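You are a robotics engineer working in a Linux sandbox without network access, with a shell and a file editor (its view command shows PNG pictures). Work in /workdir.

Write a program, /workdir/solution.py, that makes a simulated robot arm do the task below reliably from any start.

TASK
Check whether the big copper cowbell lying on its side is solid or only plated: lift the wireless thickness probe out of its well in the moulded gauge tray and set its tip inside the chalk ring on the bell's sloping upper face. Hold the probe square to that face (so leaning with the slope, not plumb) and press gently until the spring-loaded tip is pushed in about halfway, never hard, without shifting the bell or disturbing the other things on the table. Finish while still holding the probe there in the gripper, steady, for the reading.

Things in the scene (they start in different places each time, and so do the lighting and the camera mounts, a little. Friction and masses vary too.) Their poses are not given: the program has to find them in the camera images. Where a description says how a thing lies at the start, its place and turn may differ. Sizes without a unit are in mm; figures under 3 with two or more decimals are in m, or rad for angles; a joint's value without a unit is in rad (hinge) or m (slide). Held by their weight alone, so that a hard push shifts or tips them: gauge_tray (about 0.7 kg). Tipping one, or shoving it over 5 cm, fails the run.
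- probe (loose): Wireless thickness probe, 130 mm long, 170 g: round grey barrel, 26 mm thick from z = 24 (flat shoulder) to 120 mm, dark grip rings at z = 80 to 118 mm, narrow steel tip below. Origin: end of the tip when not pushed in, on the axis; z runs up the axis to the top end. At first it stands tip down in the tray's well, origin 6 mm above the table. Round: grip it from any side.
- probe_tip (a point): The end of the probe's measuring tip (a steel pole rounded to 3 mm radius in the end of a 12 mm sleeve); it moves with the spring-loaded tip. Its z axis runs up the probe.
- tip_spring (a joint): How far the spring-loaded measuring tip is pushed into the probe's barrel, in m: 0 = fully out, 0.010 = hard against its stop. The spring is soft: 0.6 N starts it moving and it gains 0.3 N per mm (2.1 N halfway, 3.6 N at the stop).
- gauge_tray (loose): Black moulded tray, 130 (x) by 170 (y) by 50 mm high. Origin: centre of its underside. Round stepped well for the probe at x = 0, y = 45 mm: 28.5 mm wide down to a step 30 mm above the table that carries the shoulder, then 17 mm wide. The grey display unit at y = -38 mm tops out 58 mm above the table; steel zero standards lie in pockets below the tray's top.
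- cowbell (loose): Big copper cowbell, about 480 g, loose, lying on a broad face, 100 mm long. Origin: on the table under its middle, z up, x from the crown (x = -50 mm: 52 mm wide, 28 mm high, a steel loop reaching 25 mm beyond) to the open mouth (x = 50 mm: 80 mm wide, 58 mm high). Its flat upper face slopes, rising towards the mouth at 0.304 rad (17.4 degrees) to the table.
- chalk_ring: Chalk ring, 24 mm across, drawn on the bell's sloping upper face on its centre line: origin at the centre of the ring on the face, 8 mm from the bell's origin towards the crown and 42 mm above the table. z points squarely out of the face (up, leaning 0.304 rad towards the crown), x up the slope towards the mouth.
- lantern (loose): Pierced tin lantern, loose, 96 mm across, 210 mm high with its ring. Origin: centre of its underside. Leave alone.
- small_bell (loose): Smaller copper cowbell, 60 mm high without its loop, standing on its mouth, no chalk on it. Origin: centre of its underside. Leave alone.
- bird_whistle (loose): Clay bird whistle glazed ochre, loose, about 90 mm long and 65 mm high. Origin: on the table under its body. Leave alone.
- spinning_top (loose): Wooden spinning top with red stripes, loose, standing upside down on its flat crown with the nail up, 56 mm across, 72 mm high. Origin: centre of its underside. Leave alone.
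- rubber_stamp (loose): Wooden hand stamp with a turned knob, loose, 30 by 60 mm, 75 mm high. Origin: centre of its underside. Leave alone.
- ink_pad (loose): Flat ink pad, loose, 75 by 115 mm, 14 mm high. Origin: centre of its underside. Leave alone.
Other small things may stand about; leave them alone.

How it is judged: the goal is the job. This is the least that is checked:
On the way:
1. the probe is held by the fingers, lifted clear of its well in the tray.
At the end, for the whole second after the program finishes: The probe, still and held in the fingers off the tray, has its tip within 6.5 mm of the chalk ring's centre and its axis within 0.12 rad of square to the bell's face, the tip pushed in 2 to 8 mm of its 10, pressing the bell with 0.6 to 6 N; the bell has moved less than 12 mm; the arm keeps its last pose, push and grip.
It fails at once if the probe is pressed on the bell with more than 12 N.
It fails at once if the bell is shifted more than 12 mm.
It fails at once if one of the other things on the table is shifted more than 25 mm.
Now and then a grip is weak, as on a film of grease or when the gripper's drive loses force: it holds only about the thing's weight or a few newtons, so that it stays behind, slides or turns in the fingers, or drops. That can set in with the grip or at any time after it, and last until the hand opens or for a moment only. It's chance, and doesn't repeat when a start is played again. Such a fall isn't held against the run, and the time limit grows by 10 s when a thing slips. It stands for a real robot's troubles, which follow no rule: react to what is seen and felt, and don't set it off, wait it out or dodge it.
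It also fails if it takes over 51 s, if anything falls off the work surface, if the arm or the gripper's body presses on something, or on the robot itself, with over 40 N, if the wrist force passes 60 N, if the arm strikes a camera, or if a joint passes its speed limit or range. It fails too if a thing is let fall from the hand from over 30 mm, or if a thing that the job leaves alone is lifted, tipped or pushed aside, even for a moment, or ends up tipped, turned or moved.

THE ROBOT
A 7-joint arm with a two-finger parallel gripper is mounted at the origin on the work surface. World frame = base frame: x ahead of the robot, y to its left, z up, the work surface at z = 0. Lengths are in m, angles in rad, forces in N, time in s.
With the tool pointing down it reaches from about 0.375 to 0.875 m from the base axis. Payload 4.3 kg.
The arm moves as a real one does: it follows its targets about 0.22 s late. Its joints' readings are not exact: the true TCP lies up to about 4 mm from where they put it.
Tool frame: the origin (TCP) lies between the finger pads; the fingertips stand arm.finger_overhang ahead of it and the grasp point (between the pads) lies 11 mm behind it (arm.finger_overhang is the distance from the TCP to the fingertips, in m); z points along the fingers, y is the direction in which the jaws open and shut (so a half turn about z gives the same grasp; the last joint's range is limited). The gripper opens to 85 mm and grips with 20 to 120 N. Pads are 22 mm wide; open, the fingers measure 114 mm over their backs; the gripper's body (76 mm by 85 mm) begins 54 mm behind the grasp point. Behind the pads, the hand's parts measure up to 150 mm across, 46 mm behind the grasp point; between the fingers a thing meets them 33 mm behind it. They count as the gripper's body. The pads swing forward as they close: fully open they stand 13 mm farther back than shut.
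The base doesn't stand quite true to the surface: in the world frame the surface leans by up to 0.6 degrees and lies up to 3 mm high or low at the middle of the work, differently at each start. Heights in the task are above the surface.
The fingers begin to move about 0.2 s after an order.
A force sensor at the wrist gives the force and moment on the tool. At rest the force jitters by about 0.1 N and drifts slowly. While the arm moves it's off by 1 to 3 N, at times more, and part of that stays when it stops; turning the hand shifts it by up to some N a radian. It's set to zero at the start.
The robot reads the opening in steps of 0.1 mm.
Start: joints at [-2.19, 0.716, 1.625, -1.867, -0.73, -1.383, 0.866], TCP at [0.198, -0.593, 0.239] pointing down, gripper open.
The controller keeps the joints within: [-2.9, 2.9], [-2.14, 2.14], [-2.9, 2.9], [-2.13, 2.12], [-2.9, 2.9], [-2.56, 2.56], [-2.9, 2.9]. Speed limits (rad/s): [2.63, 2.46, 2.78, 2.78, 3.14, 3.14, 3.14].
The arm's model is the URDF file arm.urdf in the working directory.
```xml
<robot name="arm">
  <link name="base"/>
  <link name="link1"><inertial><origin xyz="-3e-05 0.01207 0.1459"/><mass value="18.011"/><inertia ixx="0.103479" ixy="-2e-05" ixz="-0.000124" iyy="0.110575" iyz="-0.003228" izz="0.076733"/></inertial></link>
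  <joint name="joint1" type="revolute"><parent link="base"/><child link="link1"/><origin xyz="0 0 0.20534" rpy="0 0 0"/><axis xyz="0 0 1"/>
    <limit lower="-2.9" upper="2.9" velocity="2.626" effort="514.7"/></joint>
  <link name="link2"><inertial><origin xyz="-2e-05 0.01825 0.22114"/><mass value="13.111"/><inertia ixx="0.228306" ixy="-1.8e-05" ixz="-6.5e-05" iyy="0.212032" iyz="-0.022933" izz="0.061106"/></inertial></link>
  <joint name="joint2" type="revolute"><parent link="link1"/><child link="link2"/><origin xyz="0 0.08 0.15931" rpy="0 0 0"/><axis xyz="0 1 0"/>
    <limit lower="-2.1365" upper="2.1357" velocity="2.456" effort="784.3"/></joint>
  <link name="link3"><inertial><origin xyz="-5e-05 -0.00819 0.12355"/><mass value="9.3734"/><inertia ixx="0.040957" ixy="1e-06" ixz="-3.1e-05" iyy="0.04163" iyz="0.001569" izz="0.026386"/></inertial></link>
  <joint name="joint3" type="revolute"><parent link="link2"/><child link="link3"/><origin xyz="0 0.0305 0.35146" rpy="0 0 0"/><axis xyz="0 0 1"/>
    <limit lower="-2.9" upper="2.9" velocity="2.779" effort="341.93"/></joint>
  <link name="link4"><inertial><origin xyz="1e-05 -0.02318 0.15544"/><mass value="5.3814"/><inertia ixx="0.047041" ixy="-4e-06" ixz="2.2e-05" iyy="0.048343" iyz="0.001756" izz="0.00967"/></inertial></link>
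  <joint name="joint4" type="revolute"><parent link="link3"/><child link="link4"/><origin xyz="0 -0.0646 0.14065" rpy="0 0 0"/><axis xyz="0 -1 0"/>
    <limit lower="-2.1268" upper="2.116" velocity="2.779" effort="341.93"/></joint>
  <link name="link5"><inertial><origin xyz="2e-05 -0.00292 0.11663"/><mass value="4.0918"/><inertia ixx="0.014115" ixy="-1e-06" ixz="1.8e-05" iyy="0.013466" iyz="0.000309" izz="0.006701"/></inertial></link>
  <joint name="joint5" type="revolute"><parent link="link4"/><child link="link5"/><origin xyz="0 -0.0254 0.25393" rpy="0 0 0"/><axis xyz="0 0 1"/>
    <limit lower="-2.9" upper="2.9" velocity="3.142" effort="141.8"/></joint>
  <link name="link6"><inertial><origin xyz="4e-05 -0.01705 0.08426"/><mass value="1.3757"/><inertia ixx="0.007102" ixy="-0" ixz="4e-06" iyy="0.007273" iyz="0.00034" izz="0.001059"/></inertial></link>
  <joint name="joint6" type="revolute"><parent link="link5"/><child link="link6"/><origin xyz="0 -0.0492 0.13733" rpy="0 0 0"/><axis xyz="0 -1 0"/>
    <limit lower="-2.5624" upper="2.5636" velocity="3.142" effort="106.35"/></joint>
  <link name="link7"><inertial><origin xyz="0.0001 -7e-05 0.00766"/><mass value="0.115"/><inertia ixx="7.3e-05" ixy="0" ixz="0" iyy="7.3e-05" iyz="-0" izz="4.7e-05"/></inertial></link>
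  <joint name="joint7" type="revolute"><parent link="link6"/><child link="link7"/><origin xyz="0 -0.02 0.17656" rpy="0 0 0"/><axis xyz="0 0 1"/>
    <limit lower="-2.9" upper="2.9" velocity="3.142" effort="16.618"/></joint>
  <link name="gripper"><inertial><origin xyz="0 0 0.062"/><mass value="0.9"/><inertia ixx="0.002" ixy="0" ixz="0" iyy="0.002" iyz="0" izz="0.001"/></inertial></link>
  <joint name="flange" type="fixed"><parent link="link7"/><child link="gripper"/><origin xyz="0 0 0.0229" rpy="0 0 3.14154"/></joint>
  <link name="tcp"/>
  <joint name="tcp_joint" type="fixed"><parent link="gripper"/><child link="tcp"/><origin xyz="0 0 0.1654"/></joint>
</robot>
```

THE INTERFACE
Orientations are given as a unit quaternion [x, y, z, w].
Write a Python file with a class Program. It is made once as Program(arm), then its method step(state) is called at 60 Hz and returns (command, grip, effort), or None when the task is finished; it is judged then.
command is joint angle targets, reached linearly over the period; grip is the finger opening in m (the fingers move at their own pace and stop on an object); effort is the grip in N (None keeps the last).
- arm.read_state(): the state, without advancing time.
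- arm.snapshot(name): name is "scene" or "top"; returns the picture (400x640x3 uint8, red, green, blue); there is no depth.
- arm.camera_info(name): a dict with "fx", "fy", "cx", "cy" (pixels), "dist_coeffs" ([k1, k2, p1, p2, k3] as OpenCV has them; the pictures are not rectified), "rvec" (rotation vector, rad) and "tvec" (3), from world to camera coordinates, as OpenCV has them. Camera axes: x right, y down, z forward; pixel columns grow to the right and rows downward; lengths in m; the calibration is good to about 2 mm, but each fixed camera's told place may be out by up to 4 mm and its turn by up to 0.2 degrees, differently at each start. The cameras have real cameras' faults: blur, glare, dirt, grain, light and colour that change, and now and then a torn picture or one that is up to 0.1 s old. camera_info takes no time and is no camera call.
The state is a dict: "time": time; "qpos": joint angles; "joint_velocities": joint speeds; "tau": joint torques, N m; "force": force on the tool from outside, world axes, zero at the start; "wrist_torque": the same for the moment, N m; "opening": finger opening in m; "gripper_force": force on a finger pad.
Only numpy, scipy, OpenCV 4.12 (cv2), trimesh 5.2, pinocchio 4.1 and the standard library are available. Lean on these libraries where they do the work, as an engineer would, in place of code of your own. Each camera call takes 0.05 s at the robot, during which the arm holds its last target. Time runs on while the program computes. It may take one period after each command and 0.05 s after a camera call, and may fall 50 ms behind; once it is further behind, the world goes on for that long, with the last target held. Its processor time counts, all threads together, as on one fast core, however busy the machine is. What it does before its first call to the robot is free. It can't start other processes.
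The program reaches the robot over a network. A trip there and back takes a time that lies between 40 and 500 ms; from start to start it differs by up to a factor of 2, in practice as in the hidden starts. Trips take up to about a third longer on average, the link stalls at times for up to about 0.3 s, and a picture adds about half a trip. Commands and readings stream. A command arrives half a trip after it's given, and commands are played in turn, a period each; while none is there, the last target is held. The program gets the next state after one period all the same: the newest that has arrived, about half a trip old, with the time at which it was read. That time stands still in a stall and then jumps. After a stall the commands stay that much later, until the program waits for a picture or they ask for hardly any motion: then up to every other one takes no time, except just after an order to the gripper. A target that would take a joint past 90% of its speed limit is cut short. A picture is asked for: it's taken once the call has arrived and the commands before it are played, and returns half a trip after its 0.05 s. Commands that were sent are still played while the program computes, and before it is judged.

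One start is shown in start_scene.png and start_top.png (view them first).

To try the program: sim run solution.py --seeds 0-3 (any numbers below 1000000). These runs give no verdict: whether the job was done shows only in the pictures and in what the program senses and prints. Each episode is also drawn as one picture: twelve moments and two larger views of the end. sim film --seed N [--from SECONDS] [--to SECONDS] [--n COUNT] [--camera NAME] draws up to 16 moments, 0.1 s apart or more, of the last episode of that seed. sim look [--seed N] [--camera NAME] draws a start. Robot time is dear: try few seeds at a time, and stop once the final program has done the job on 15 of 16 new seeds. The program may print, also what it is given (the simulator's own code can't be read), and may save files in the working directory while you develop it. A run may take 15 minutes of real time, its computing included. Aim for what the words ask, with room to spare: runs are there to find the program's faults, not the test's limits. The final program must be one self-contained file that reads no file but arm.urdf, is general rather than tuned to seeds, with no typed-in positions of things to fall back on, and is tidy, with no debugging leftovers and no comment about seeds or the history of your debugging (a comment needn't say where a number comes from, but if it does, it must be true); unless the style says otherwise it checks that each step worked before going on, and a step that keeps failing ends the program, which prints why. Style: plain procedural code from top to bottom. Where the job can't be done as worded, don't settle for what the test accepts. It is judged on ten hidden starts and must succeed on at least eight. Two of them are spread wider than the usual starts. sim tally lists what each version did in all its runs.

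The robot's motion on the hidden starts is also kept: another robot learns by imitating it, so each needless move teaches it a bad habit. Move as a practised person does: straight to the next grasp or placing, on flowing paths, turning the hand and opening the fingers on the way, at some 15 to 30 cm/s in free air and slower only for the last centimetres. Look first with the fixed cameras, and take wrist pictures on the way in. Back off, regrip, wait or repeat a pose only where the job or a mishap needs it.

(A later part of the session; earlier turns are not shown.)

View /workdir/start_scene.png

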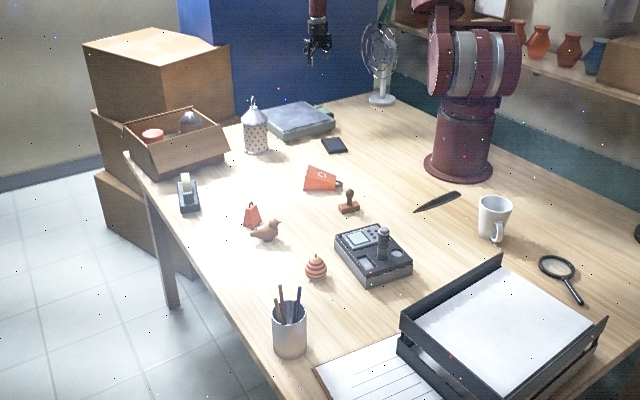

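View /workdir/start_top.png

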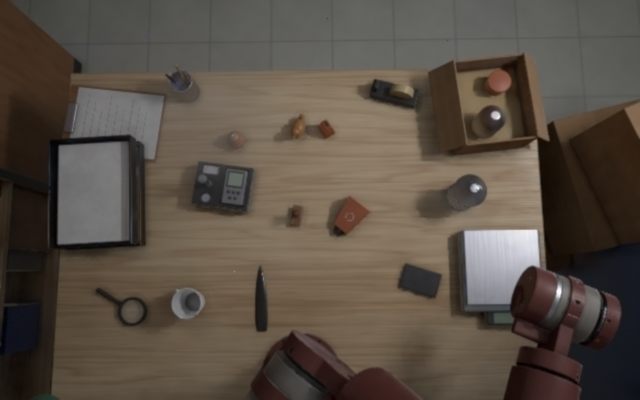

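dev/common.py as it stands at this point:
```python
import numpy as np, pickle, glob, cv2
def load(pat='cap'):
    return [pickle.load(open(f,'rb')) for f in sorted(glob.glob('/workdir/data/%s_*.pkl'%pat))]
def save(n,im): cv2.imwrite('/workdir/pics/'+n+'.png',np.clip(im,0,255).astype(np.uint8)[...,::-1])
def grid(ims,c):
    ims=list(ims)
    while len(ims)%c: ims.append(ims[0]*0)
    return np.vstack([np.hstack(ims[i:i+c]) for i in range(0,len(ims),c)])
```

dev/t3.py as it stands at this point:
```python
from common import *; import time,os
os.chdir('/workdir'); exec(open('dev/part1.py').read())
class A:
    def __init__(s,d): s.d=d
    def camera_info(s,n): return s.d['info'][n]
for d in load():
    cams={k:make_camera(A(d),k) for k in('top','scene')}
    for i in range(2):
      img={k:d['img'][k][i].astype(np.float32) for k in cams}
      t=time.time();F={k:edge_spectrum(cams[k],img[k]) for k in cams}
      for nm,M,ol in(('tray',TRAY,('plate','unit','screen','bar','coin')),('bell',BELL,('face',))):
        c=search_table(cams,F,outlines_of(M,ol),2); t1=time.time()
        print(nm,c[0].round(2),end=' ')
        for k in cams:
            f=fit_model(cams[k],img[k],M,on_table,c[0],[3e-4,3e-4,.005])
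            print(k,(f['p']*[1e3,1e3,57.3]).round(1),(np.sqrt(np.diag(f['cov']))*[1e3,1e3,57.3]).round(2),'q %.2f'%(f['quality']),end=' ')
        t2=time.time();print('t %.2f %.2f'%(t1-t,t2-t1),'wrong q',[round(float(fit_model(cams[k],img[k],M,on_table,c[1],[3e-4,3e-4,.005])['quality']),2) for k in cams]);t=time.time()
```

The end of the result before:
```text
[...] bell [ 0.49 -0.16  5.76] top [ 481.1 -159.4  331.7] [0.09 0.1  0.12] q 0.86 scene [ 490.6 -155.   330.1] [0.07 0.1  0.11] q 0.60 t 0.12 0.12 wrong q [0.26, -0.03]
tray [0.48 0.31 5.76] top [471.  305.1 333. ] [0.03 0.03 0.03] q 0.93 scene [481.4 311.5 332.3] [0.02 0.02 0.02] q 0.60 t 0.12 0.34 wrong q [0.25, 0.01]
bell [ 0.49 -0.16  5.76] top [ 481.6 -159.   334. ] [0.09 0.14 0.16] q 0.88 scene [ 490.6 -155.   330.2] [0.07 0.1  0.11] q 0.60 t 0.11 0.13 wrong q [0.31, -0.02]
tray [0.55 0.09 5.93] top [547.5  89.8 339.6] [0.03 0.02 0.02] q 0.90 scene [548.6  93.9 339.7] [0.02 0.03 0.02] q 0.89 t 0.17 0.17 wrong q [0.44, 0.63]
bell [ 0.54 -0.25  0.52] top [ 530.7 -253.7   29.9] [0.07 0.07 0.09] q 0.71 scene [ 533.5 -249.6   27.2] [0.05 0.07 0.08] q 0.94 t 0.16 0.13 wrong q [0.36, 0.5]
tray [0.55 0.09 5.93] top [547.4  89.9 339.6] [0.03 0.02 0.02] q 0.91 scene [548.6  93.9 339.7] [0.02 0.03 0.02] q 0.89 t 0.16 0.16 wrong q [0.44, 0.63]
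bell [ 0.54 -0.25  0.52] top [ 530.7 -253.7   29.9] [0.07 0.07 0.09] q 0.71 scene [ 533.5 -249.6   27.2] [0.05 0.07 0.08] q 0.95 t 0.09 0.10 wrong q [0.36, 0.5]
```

```bash
cd /workdir/dev; cat > part2.py <<'E'


# ---------------------------------------------------------------- arm motion
def tool_pose(q):
    pin.framesForwardKinematics(ARM, ARM_DATA, q)
    return ARM_DATA.oMf[TCP].copy()


def solve_ik(goal, q, liked, iterations=40):
    """Joints for a tool pose, starting from q, near `liked` and off the limits; also the miss in m."""
    scale = np.array([1000, 1000, 1000, 300, 300, 300])
    for _ in range(iterations):
        pose = tool_pose(q)
        error = scale * np.append(goal.translation - pose.translation, pin.log3(goal.rotation @ pose.rotation.T))
        jac = scale[:, None] * pin.computeFrameJacobian(ARM, ARM_DATA, q, TCP, pin.LOCAL_WORLD_ALIGNED)
        over = np.maximum(abs(q) - (JOINT_RANGE - 0.16), 0)
        hessian = jac.T @ jac + np.diag(0.3 + 3000 * over ** 2)
        step = np.linalg.solve(hessian, jac.T @ error + 0.1 * (liked - q) - 1000 * over ** 3 * np.sign(q))
        q = np.clip(q + step * min(1, 0.15 / (abs(step).max() + 1e-12)), 0.02 - JOINT_RANGE, JOINT_RANGE - 0.02)
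        if abs(step).max() < 1e-4:
            break
    pose = tool_pose(q)
    return q, np.linalg.norm(goal.translation - pose.translation)


def rounded_path(corners, radii):
    """Closely spaced points along the corners, each inner corner cut by a curve of its radius."""
    points = [corners[0]]
    s = np.linspace(0, 1, 24)[:, None]
    for a, b, c, radius in zip(corners, corners[1:], corners[2:], radii):
        before = b + (a - b) * min(1, radius / (np.linalg.norm(points[-1] - b) + 1e-9)) \
            * np.linalg.norm(points[-1] - b) / (np.linalg.norm(a - b) + 1e-9)
        after = b + (c - b) * min(1 if c is corners[-1] else 0.5, radius / (np.linalg.norm(c - b) + 1e-9))
        points.extend((1 - s) ** 2 * before + 2 * s * (1 - s) * b + s ** 2 * after)
    points = np.array(points + [corners[-1]])
    run = np.append(0, np.cumsum(np.linalg.norm(np.diff(points, axis=0), axis=1)))
    even = np.linspace(0, run[-1], max(int(run[-1] / (4 * MM)), 12))
    return np.column_stack([np.interp(even, run, axis) for axis in points.T]), even


def plan_move(q, goal, via=(), radii=(), q_goal=None, slow=(0, 0), steady=(0, 0), speed=FAST):
    """Joint targets, one a period, for a smooth move of the tool from q to the pose `goal`.

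    slow and steady are the lengths at the start and at the end over which the tool goes slowly
    and over which it does not turn.
    """
    start = tool_pose(q)
    q_goal = q if q_goal is None else q_goal
    points, run = rounded_path([start.translation, *via, goal.translation], radii)
    length = max(run[-1], 1e-6)
    run = np.linspace(0, length, len(run))
    share = np.clip((run - steady[0]) / max(length - sum(steady), 1e-6), 0, 1)
    share = share * share * (3 - 2 * share)
    rotvec = pin.log3(goal.rotation @ start.rotation.T)
    joints = [q]
    for point, part in zip(points[1:], share[1:]):
        pose = pin.SE3(turn(part * rotvec) @ start.rotation, point)
        solution, miss = solve_ik(pose, joints[-1], q + part * (q_goal - q), 4)
        if miss > 3 * MM:
            raise Failed("the path is out of the arm's reach")
        joints.append(solution)
    gap = length / (len(run) - 1)
    rates = abs(np.gradient(joints, gap, axis=0)) + 1e-6
    limit = np.minimum(speed, (JOINT_SPEED / rates).min(1))
    limit = np.where((run < slow[0]) | (run > length - slow[1]), np.minimum(limit, SLOW), limit)
    limit[[0, -1]] = 0
    reachable = np.sqrt(limit ** 2 + 2 * ACCEL * abs(run[:, None] - run)).min(1)
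    times = np.append(0, np.cumsum(2 * gap / (reachable[1:] + reachable[:-1])))
    targets = CubicSpline(times, joints, bc_type="clamped")(np.append(np.arange(0, times[-1], DT), times[-1]))
    window = np.hanning(13) / np.hanning(13).sum()
    padded = np.pad(targets, ((10, 11), (0, 0)), "edge")
    return np.column_stack([np.convolve(joint, window, "valid") for joint in padded.T])


def tick(job):
    """Send the present targets and take in the next state."""
    job["state"] = yield job["q"], job["grip"], GRIP_FORCE


def follow(job, targets, stop=lambda: False):
    """Play joint targets; returns False if stop() cut them short."""
    for q in targets:
        job["q"] = q
        yield from tick(job)
        if stop():
            return False
    return True


def settle(job, within=0.4 * MM):
    """Wait until the arm has caught up with its target."""
    goal = tool_pose(job["q"]).translation
    for _ in range(90):
        if np.linalg.norm(tool_pose(job["state"]["qpos"]).translation - goal) < within:
            return
        yield from tick(job)
E
cat > v1job.py <<'E'

def do_job(arm):
    job={'state':arm.read_state(),'grip':0.085}; job['q']=job['state']['qpos'].copy()
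    cams={k:make_camera(arm,k) for k in('top','scene')}
    img={k:photograph(arm,cams[k]) for k in cams}
    F={k:edge_spectrum(cams[k],img[k]) for k in cams}; P={}
    for nm,M,ol in(('tray',TRAY,('plate','unit','screen','bar','coin')),('bell',BELL,('face',))):
        c=search_table(cams,F,outlines_of(M,ol),1)
        a,b=[fit_model(cams[k],img[k],M,on_table,c[0],[3e-4,3e-4,.005])['p'] for k in cams]
        P[nm]=on_table(a)
    probe=P['tray']*WELL; ring=P['bell']*RING; n=ring.rotation[:,2]
    q0=job['q']; T0=tool_pose(q0)
    y=np.array([-np.cos(.17),-np.sin(.17),0]); R=np.column_stack([np.cross(y,-UP),y,-UP])
    grasp=pin.SE3(R,probe.translation+UP*(GRIP_HEIGHT-PAD_BACK))
    press=pin.SE3(swing(UP,n)@R,ring.translation+n*(GRIP_HEIGHT-PAD_BACK))
    def seed(T):
        a=np.arctan2(*T.translation[1::-1]); return np.array([a,.55,0,-1.9,0,-.6,1.35+a])
    qp,m=solve_ik(press,seed(press),.7*seed(press)+.3*q0,100); qg,m2=solve_ik(grasp,seed(grasp),.7*qp+.3*q0,100)
    print(qp.round(2),qg.round(2),m,m2)
    job['grip']=OPEN
    top=grasp.translation*[1,1,0]+UP*.25
    yield from follow(job,plan_move(q0,grasp,[top],[.11],qg,slow=(0,.02),steady=(0,.06)))
    job['grip']=0.0
    mark('close')
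    for i in range(70): yield from tick(job)
    mark('lift')
    hover=shifted(press,n*HOVER); h=.215
    yield from follow(job,plan_move(job['q'],hover,[grasp.translation*[1,1,0]+UP*h,hover.translation+n*(h-hover.translation[2])/n[2]],[.06,.05],qp,slow=(.02,0),steady=(.055,.01)))
    mark('hover')
    yield from settle(job)
    mark('settled')
    for k in('scene','scene','top'): photograph(arm,cams[k])
    for i in range(20): yield from tick(job)
    mark('down')
    yield from follow(job,plan_move(job['q'],shifted(press,n*.012),speed=SLOW))
    fs=[]
    for i in range(45):
        yield from tick(job); fs.append(job['state']['force']@n)
    f0=np.mean(fs[-10:]); mark('creep')
    def stop():
        fs.append(job['state']['force']@n); return np.mean(fs[-4:])-f0>1.8
    yield from follow(job,plan_move(job['q'],shifted(press,-n*.014),speed=.006),stop)
    mark('stop')
    for i in range(60): yield from tick(job)
    photograph(arm,cams['scene']); LOG['n']=n; LOG['press']=press.translation

class Program:
    def __init__(self, arm):
        self.job = do_job(arm)
        self.started = False
    def step(self, state):
        try:
            command = self.job.send(state if self.started else None)
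        except StopIteration:
            return None
        self.started = True
        return command
E
cat > logger.py <<'E'

import pickle, time as _t
LOG={'st':[],'cmd':[],'pics':[],'marks':[]}
def mark(n): LOG['marks'].append((n,len(LOG['st'])))
_P=Program
class _Arm:
    def __init__(s,a): s.a=a; s.finger_overhang=a.finger_overhang
    def read_state(s): return s.a.read_state()
    def camera_info(s,n): LOG.setdefault('info',{})[n]=i=s.a.camera_info(n); return i
    def snapshot(s,n):
        p=s.a.snapshot(n); LOG['pics'].append((n,len(LOG['st']),p)); return p
class Program:
    def __init__(s,arm): s.p=_P(_Arm(arm)); s.arm=arm
    def step(s,st):
        c=s.p.step(st)
        if c is not None and 'SABOTAGE' in globals(): c=SABOTAGE(st,c)
        if c is None:
            LOG['pics'].append(('end',len(LOG['st']),s.arm.snapshot('scene')))
            n='/workdir/data/%s_%d.pkl'%(TAG,_t.time_ns()); pickle.dump(LOG,open(n,'wb')); print(n[-12:])
        else: LOG['st'].append(st); LOG['cmd'].append(c)
        return c
E
(cat part1.py part2.py v1job.py logger.py; echo "TAG='v1'") > ../try.py; cd ..; time sim run try.py --seeds 0-3
```

```text
seed 0: ran (18.27 s, 0.17 s of it while the program computed)
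  peaks (forces smoothed over 0.04 s; joint_speed as a share of its limit): {'wrist_N': 14.33, 'joint_speed': 0.54}
  printed:
    [-0.57  0.45  0.29 -2.01  0.15 -0.46  0.95] [ 0.03  0.65  0.51 -1.76 -0.42 -0.84  2.14] 5.841315602397143e-07 4.1403570240333734e-07
    88462502.pkl
seed 1: ran (17.57 s, 0.14 s of it while the program computed)
  peaks (forces smoothed over 0.04 s; joint_speed as a share of its limit): {'wrist_N': 13.77, 'joint_speed': 0.52}
  printed:
    [ 0.88  0.57 -0.19 -1.99 -0.33 -0.4   2.43] [-0.63  0.56  0.41 -1.93 -0.33 -0.71  1.37] 7.035009296378744e-07 2.4251296903953366e-07
    86784325.pkl
seed 2: ran (18.01 s, 0.21 s of it while the program computed)
  peaks (forces smoothed over 0.04 s; joint_speed as a share of its limit): {'wrist_N': 10.59, 'joint_speed': 0.54}
  printed:
    [ 0.11  0.56 -0.3  -2.02  0.02 -0.31  1.26] [ 0.2   0.65  0.29 -1.74 -0.24 -0.79  2.01] 9.218389821294889e-07 2.8666358910728164e-07
    64619623.pkl
seed 3: ran (16.82 s, 0.12 s of it while the program computed)
  peaks (forces smoothed over 0.04 s; joint_speed as a share of its limit): {'wrist_N': 18.82, 'joint_speed': 0.55}
  printed:
    [ 1.09  0.64 -0.5  -2.02  0.03 -0.41  2.06] [-0.21  0.57  0.16 -1.91 -0.14 -0.67  1.43] 1.095079058745803e-06 1.1675495421160109e-07
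    02076718.pkl
seed 0 drawn, picture: /workdir/pics/film_16_0.png
seed 1 drawn, picture: /workdir/pics/film_16_1.png
seed 2 drawn, picture: /workdir/pics/film_16_2.png
seed 3 drawn, picture: /workdir/pics/film_16_3.png
4 run

real	1m30.029s
user	0m0.073s
sys	0m0.032s
```

```bash
cd /workdir/dev; cat >> common.py <<'E'
def plot(series,marks=(),W=1800,H=300,x0=0,title=''):
    im=np.full((H,W,3),255,np.uint8); cols=[(220,0,0),(0,150,0),(0,0,220),(0,0,0),(200,120,0),(150,0,150),(0,150,150)]
    lo=min(np.min(s) for s in series);hi=max(np.max(s) for s in series)+1e-9;n=len(series[0])
    Y=lambda v:H-10-(v-lo)/(hi-lo)*(H-20)
    st=10**np.floor(np.log10((hi-lo)/2.5)); st*= 1 if (hi-lo)/st<12 else 2
    for v in np.arange(np.ceil(lo/st)*st,hi,st):
        cv2.line(im,(0,int(Y(v))),(W,int(Y(v))),(225,225,225)); cv2.putText(im,'%g'%round(v,4),(0,int(Y(v))),0,.4,(0,0,0))
    for nm,i in marks:
        x=int((i-x0)/n*W); cv2.line(im,(x,0),(x,H),(180,180,180)); cv2.putText(im,nm,(x,12),0,.4,(0,0,0))
    for s,c in zip(series,cols): cv2.polylines(im,[np.int32(np.c_[np.arange(n)/n*W,Y(np.array(s))])],False,c,1)
    cv2.putText(im,title,(50,H-5),0,.5,(0,0,0)); cv2.line(im,(0,H-1),(W,H-1),(0,0,0))
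    return im
E
cat > p1.py <<'E'
from common import *; import os,sys
os.chdir('/workdir'); exec(open('dev/part1.py').read()+open('dev/part2.py').read())
A=[];B=[];C=[]
for L in load('v1'):
    S=L['st'];g=lambda k:np.array([s[k] for s in S]);m=dict(L['marks']);print(L['marks'],[round(S[min(i,len(S)-1)]['time'],2) for _,i in L['marks']])
    F=g('force');A.append(plot([*F.T,g('gripper_force')/10,g('opening')*100],L['marks'],H=380))
    i=m['hover']; h=np.array([(tool_pose(q).translation-L['press'])@L['n'] for q in g('qpos')[i:]]); hc=np.array([(tool_pose(c[0]).translation-L['press'])@L['n'] for c in L['cmd'][i:]])
    B.append(plot([F[i:]@L['n']-F[m['creep']]@L['n'],h*100,hc*100,F[i:,1]-F[m['creep'],1]],L['marks'],x0=i,H=380))
    print(g('opening')[m['lift']],g('gripper_force')[m['lift']],(F[m['settled']]-F[m['close']]).round(2), (hc-h)[-1], (hc-h)[m['creep']-i])
    cam=make_camera(type('A',(),{'camera_info':lambda s,n:L['info'][n]})(),'scene');u,v=project(cam,L['press']).astype(int)
    C+=[cv2.resize(p[v-40:v+55,u-40:u+40],None,fx=6,fy=6,interpolation=cv2.INTER_CUBIC) for n,_,p in (L['pics'][2],L['pics'][-1])]
save('a',np.vstack(A));save('b',np.vstack(B));save('c',grid(C,4))
E
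python p1.py
```

View /workdir/pics/film_16_0.png

View /workdir/pics/a.png

View /workdir/pics/b.png

View /workdir/pics/c.png

```text
[('close', 172), ('lift', 242), ('hover', 424), ('settled', 481), ('down', 501), ('creep', 585), ('stop', 805)] [3.42, 4.59, 7.62, 8.57, 9.65, 11.05, 14.71]
0.024603 58.066906496005686 [-1.12 -0.17 -2.1 ] -4.7000636841343715e-05 6.444015127349961e-05
[('close', 260), ('lift', 330), ('hover', 483), ('settled', 542), ('down', 562), ('creep', 646), ('stop', 848)] [4.91, 6.08, 8.62, 9.61, 10.64, 12.04, 15.41]
0.024880999999999997 57.263415766647086 [-0.36  0.02 -1.19] -0.00013866399534314018 8.018716419144756e-06
[('close', 196), ('lift', 266), ('hover', 409), ('settled', 499), ('down', 519), ('creep', 603), ('stop', 779)] [3.73, 4.9, 7.28, 8.78, 9.74, 11.08, 14.07]
0.024464 57.72233586612856 [-0.3   0.27 -2.13] -6.003562656902361e-05 -0.0001879300845065799
[('close', 260), ('lift', 330), ('hover', 478), ('settled', 526), ('down', 546), ('creep', 630), ('stop', 841)] [4.88, 6.05, 8.52, 9.32, 10.32, 11.72, 15.24]
0.024880999999999997 57.32520909863524 [-0.74  0.34 -2.1 ] -0.00010951851301071753 -0.00020295144717880076
```

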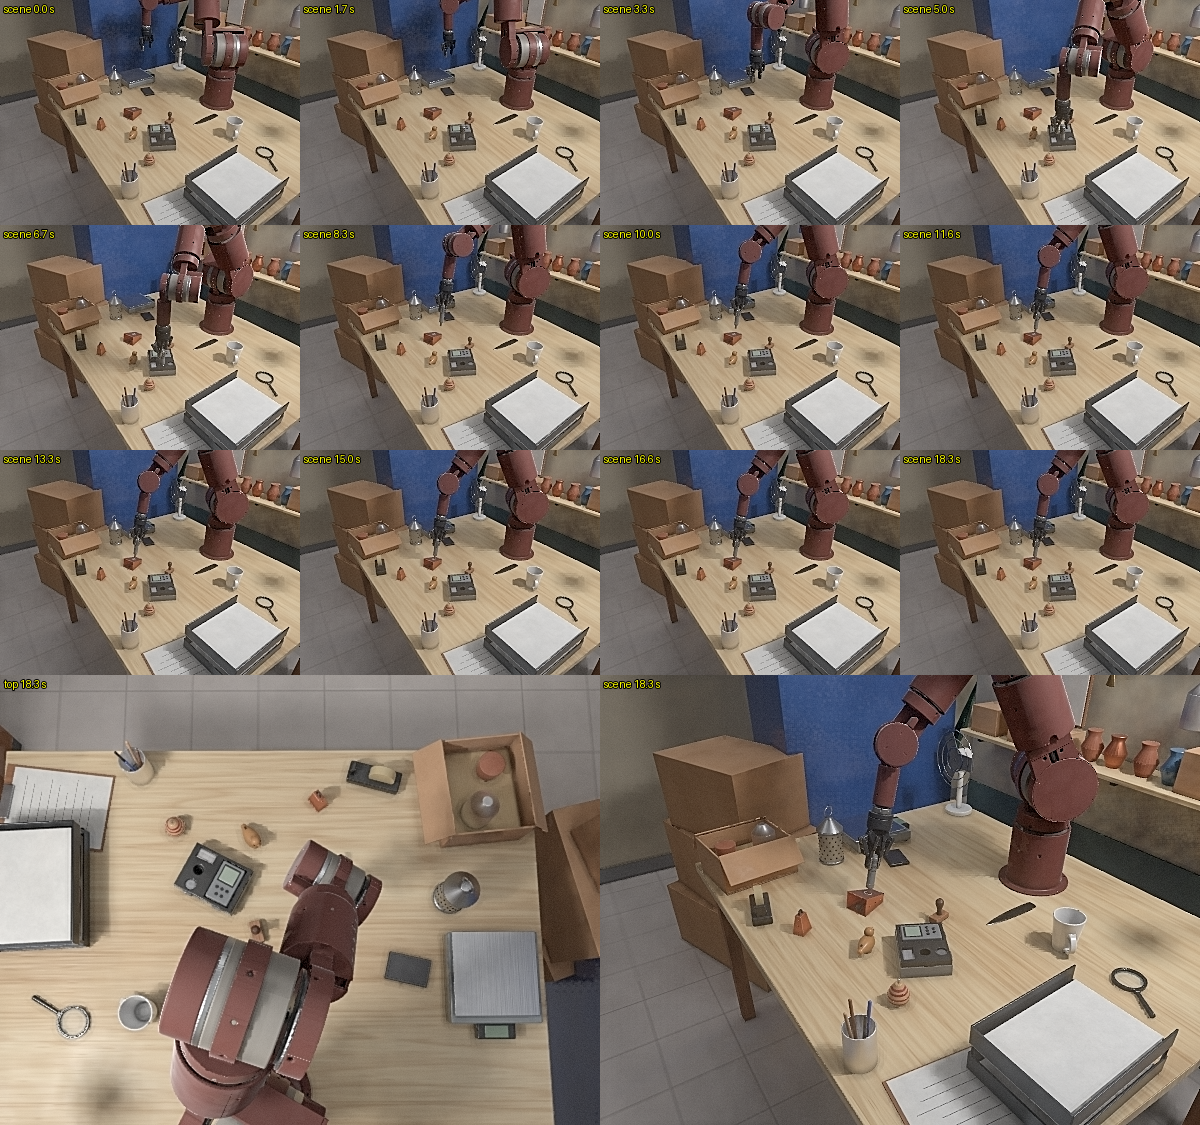

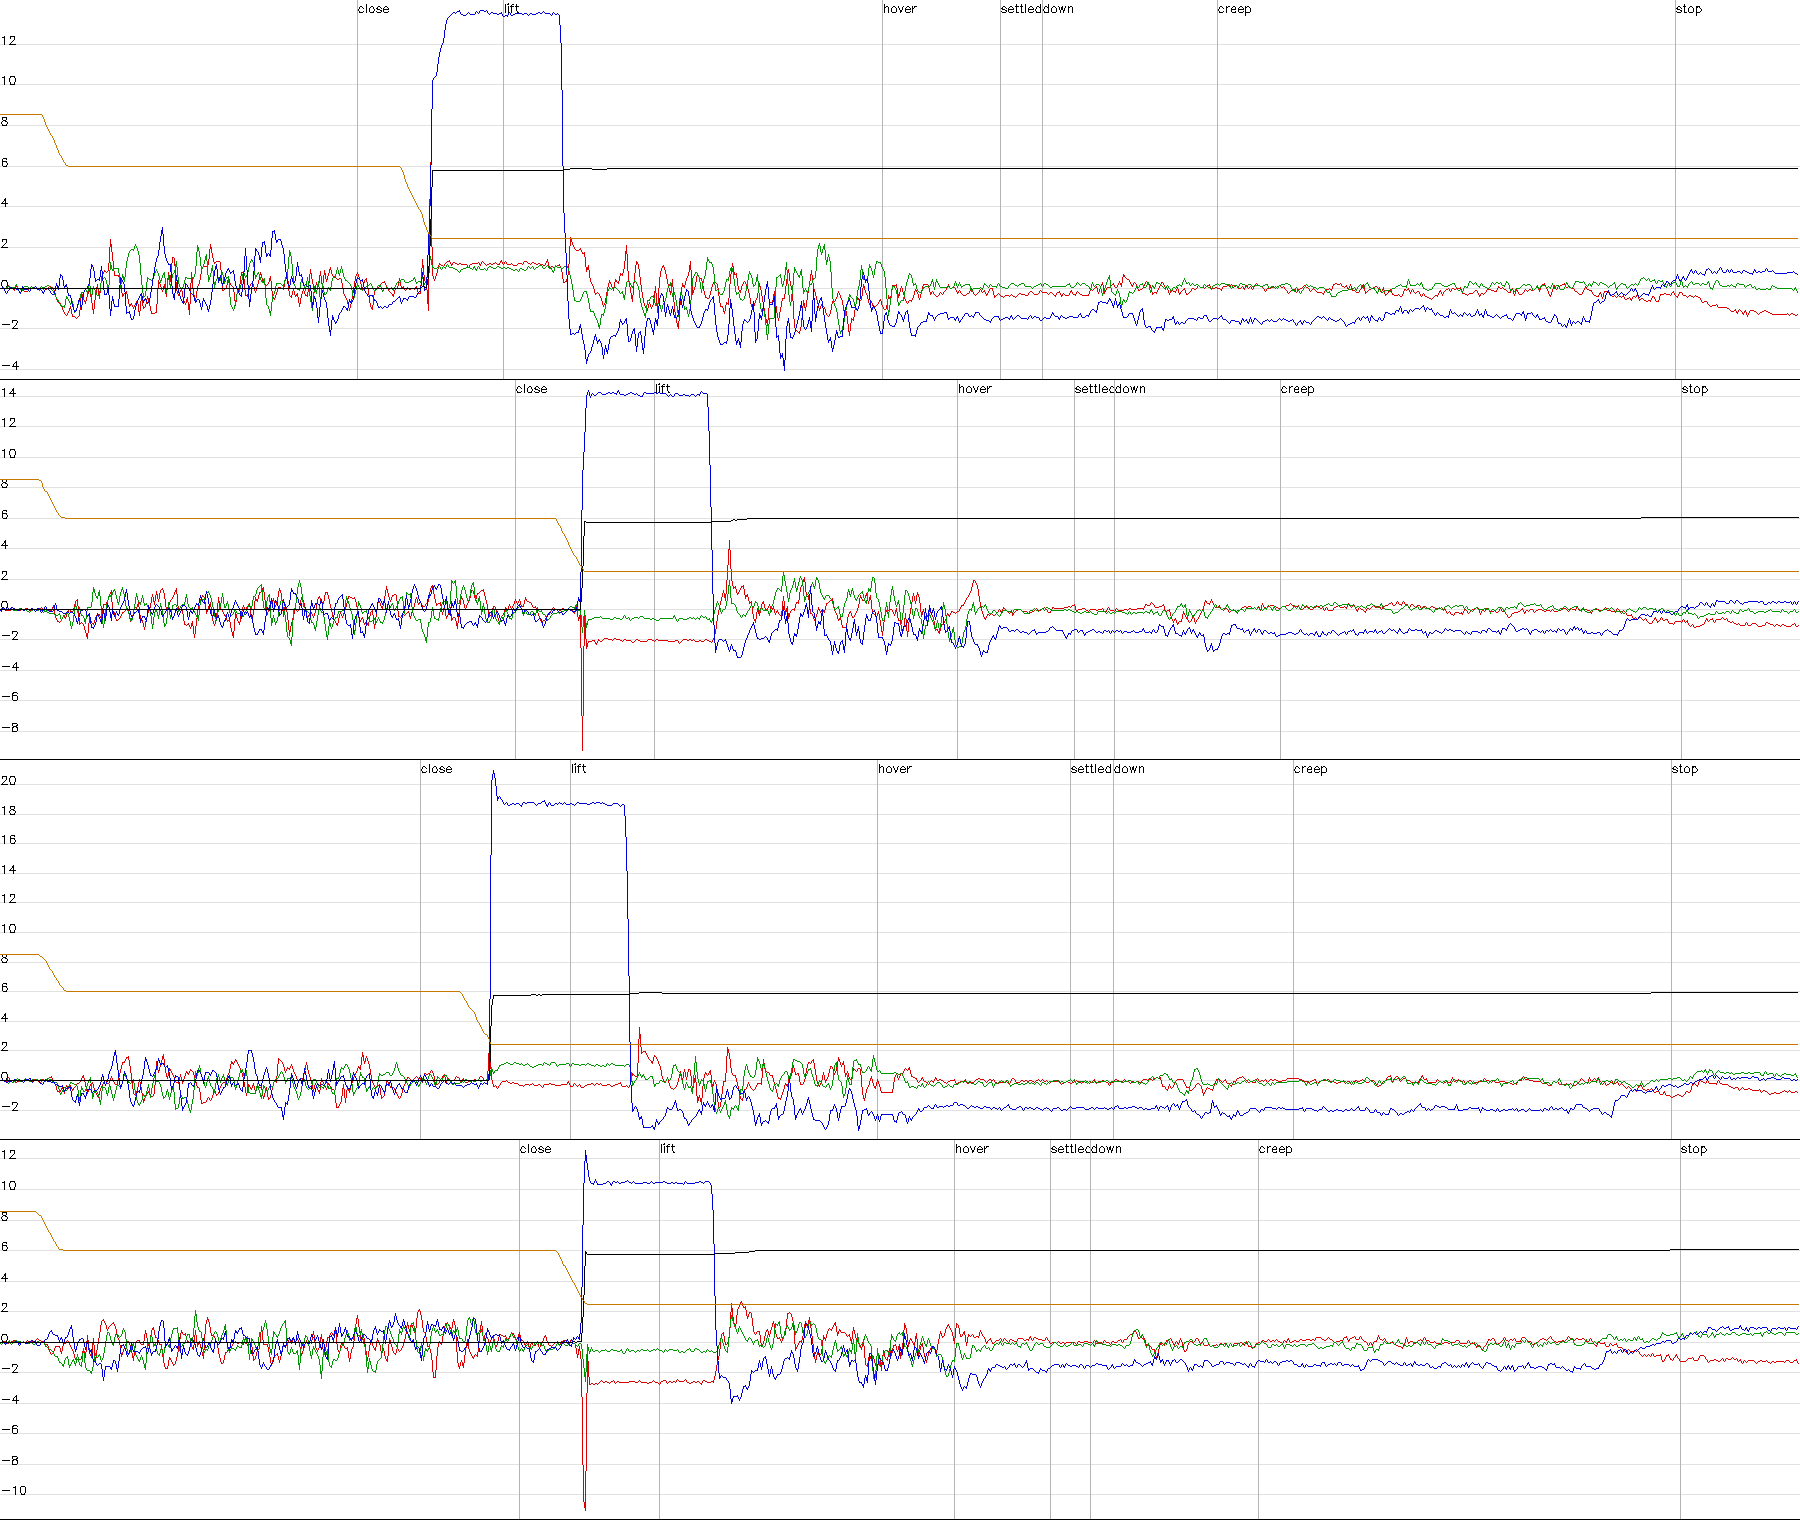

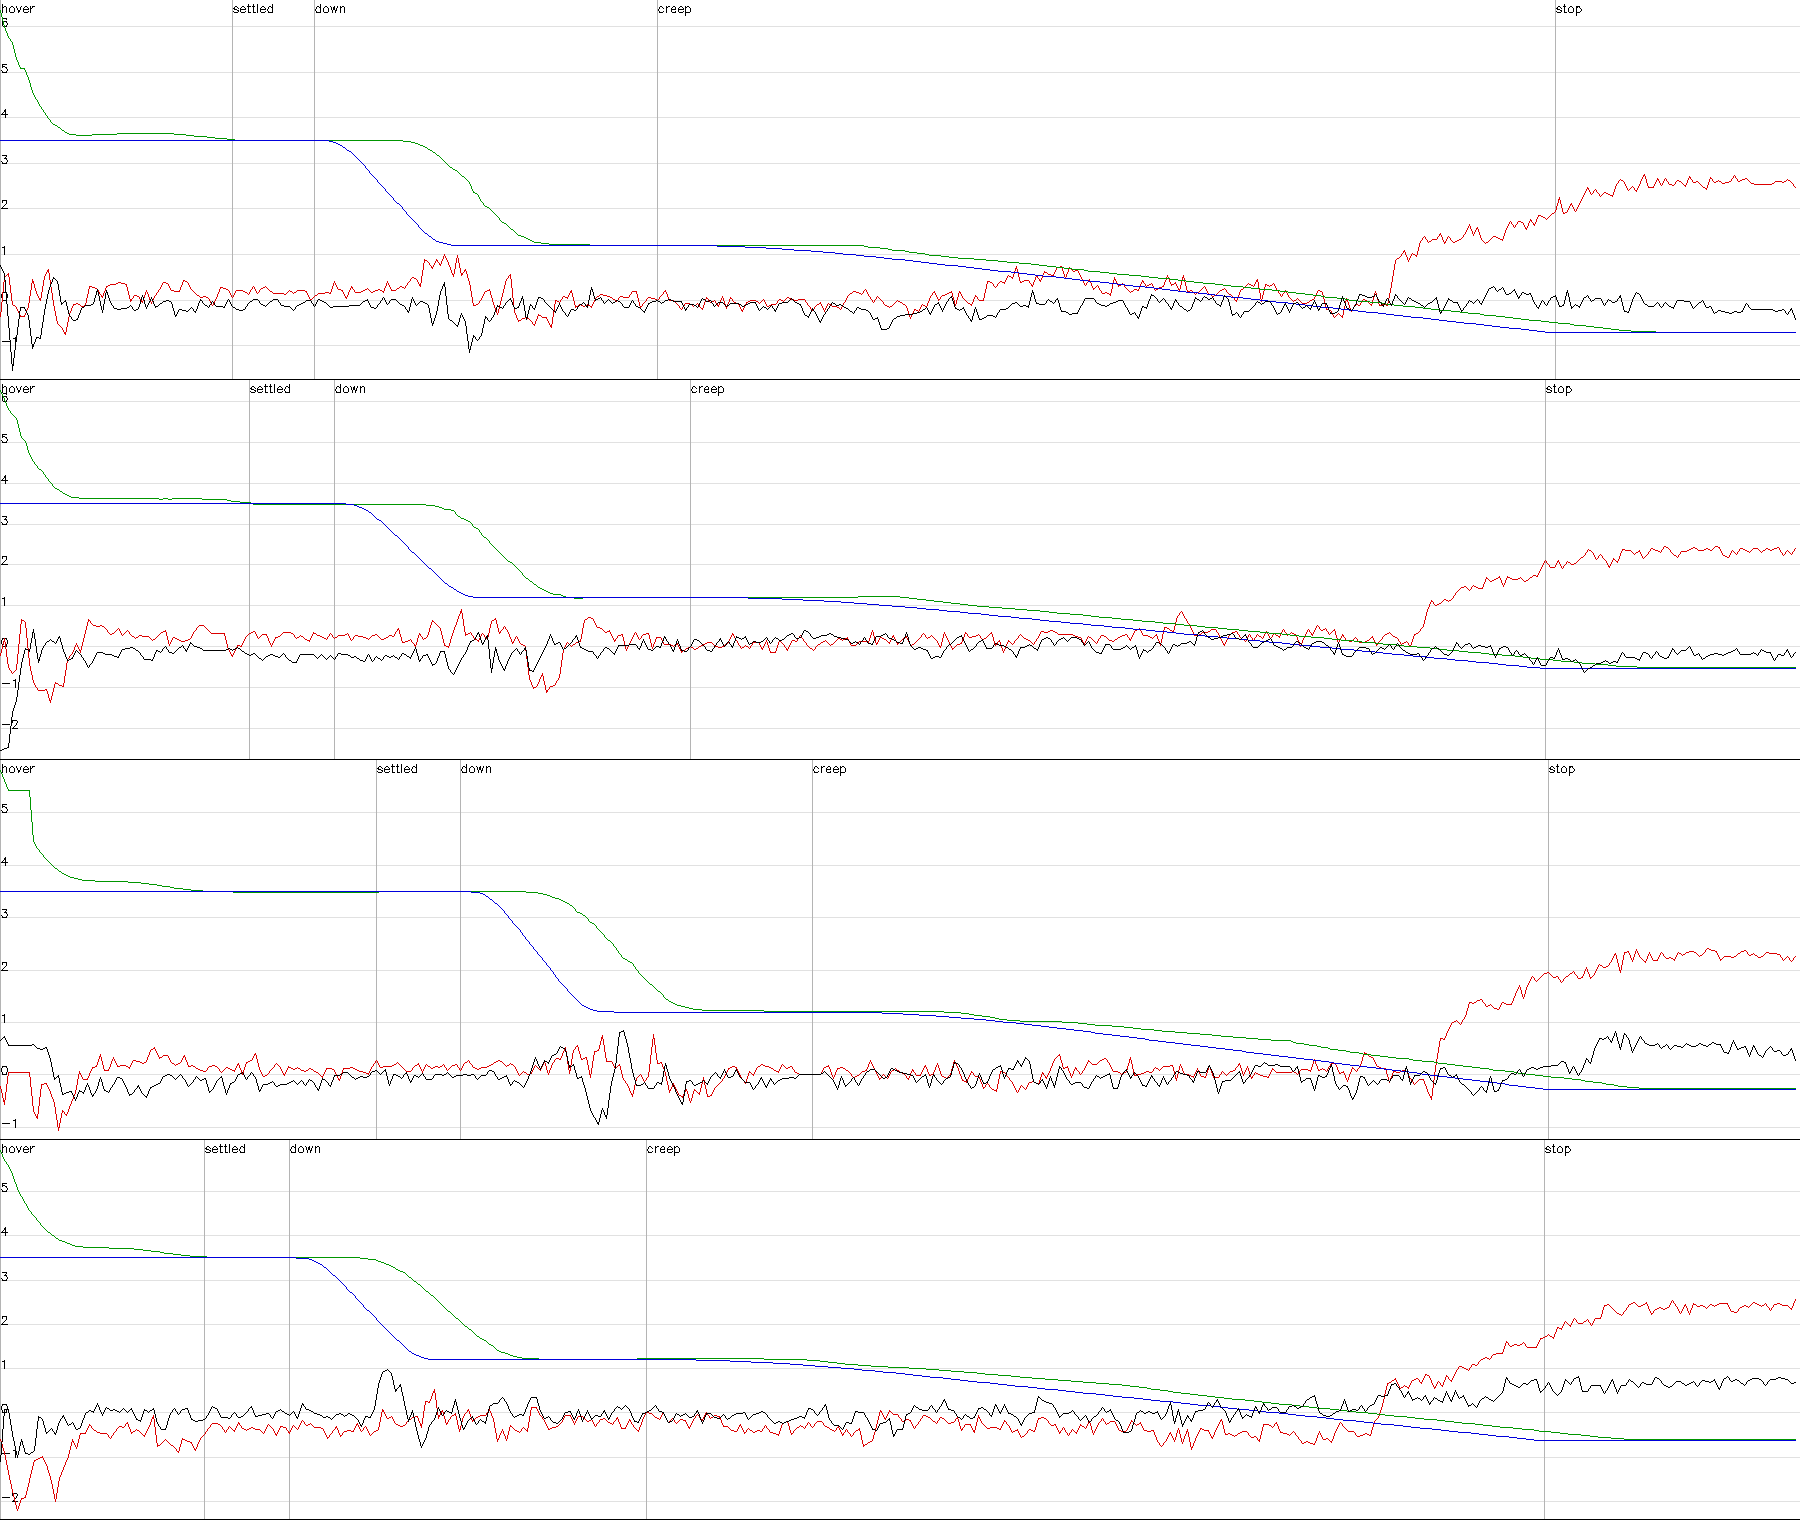

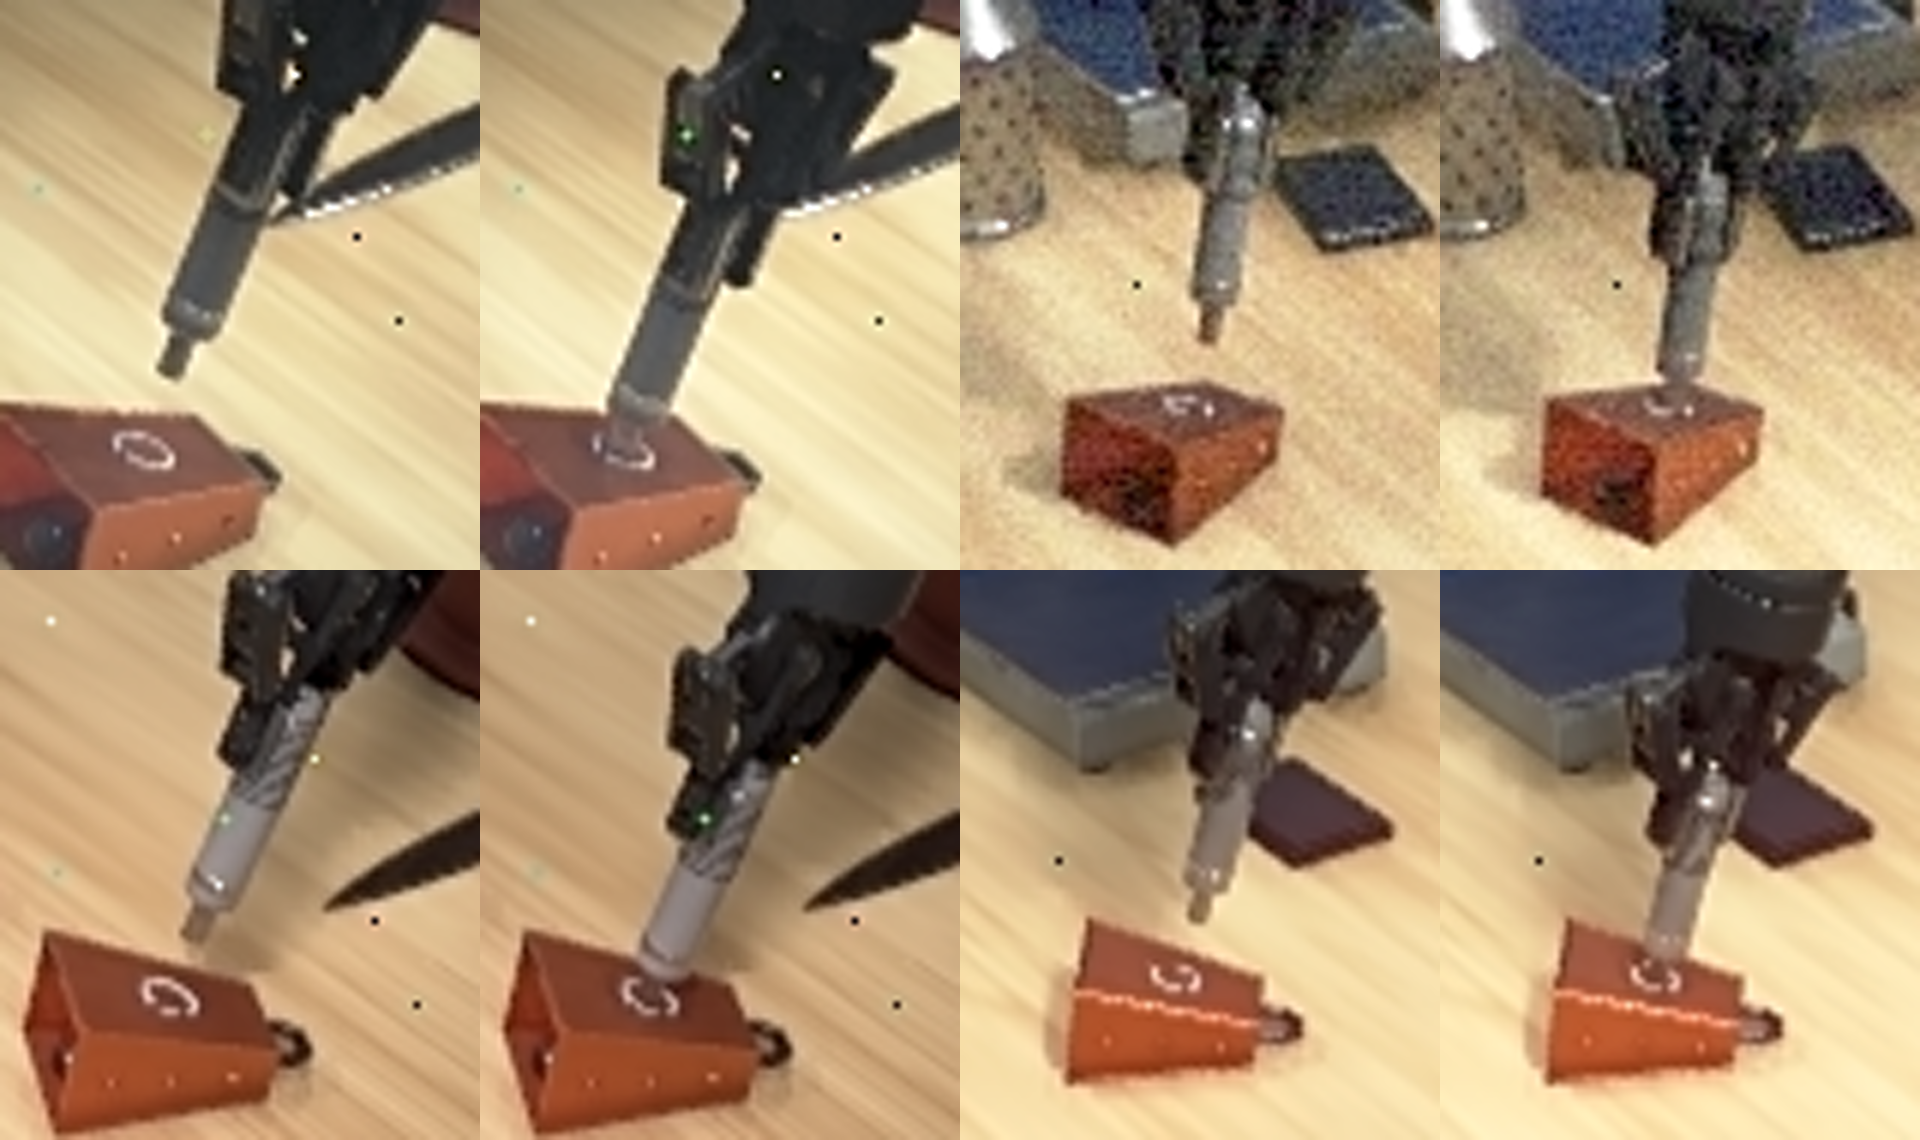

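```bash
cd /workdir/dev; cat > t4.py <<'E'
from common import *
o=[]
for i,d in enumerate(load()):
    for k in d['img']:
        I=[cv2.GaussianBlur(x.astype(np.float32),(0,0),1) for x in d['img'][k]]; m=np.median(I,0)
        e=[np.abs(x-m*x.mean()/m.mean()).mean((1,2)) for x in I]
        print(i,k,[(round(float(np.median(x)),1),round(float(x.max()),1)) for x in e],[round(float(x.mean()),1) for x in I])
        for x,y in zip(e,d['img'][k]):
            if x.max()>3*np.median(e)+2: o+=[y,np.abs(y-np.median(d['img'][k],0))*4]
if o: save('a',grid(o[:12],2))
print(len(o))
E
python t4.py
```

```text
0 scene [(2.5, 5.2), (1.2, 2.8), (1.2, 2.5)] [125.2, 130.1, 130.1]
0 top [(1.8, 4.2), (0.5, 2.7), (1.4, 4.4)] [80.8, 80.9, 81.0]
1 scene [(2.0, 5.0), (0.1, 3.0), (2.0, 4.8)] [126.1, 126.1, 126.1]
1 top [(0.1, 0.1), (0.1, 0.2), (0.1, 0.1)] [70.9, 70.4, 70.9]
2 scene [(0.9, 2.4), (1.9, 3.8), (2.8, 6.6)] [122.4, 123.4, 117.2]
2 top [(0.4, 0.9), (0.3, 1.0), (0.4, 0.9)] [136.7, 136.7, 136.5]
3 scene [(6.6, 17.6), (9.5, 19.6), (5.0, 14.3)] [127.2, 139.2, 126.2]
3 top [(0.1, 0.1), (0.1, 0.1), (0.3, 0.5)] [141.8, 141.8, 143.7]
4 scene [(7.7, 12.1), (5.8, 13.8), (2.3, 7.3)] [153.9, 136.8, 148.8]
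4 top [(2.3, 9.0), (1.9, 6.7), (2.2, 9.0)] [109.7, 109.3, 109.1]
5 scene [(1.7, 6.1), (1.7, 4.7), (2.1, 6.8)] [118.8, 119.0, 119.3]
5 top [(0.2, 0.3), (0.2, 0.3), (0.0, 0.0)] [121.5, 117.9, 119.8]
6 scene [(1.0, 4.1), (2.0, 4.6), (1.9, 5.7)] [130.2, 127.5, 131.7]
6 top [(1.4, 5.3), (1.7, 4.5), (1.1, 3.2)] [85.7, 85.4, 85.3]
7 scene [(0.0, 0.0), (1.1, 2.3), (1.3, 3.0)] [107.1, 97.6, 113.7]
7 top [(0.6, 1.3), (0.1, 1.1), (0.4, 1.4)] [132.2, 132.3, 132.3]
8 scene [(0.1, 0.5), (0.7, 1.2), (2.2, 4.0)] [120.6, 119.5, 127.2]
8 top [(1.1, 2.4), (1.1, 2.4), (1.1, 2.4)] [172.3, 172.5, 172.3]
9 scene [(0.8, 1.2), (0.1, 0.1), (0.1, 0.1)] [140.1, 138.2, 138.2]
9 top [(0.0, 0.5), (0.5, 1.2), (1.3, 2.8)] [25.8, 25.8, 25.6]
10 scene [(0.4, 1.0), (0.0, 0.0), (1.3, 3.4)] [114.7, 118.2, 127.2]
10 top [(9.3, 35.0), (13.9, 40.4), (2.6, 25.4)] [192.0, 187.5, 190.8]
11 scene [(0.3, 0.8), (0.3, 0.8), (0.6, 1.3)] [123.7, 123.6, 122.4]
11 top [(0.3, 0.7), (0.8, 1.3), (0.3, 0.6)] [146.7, 143.2, 146.7]
10
```

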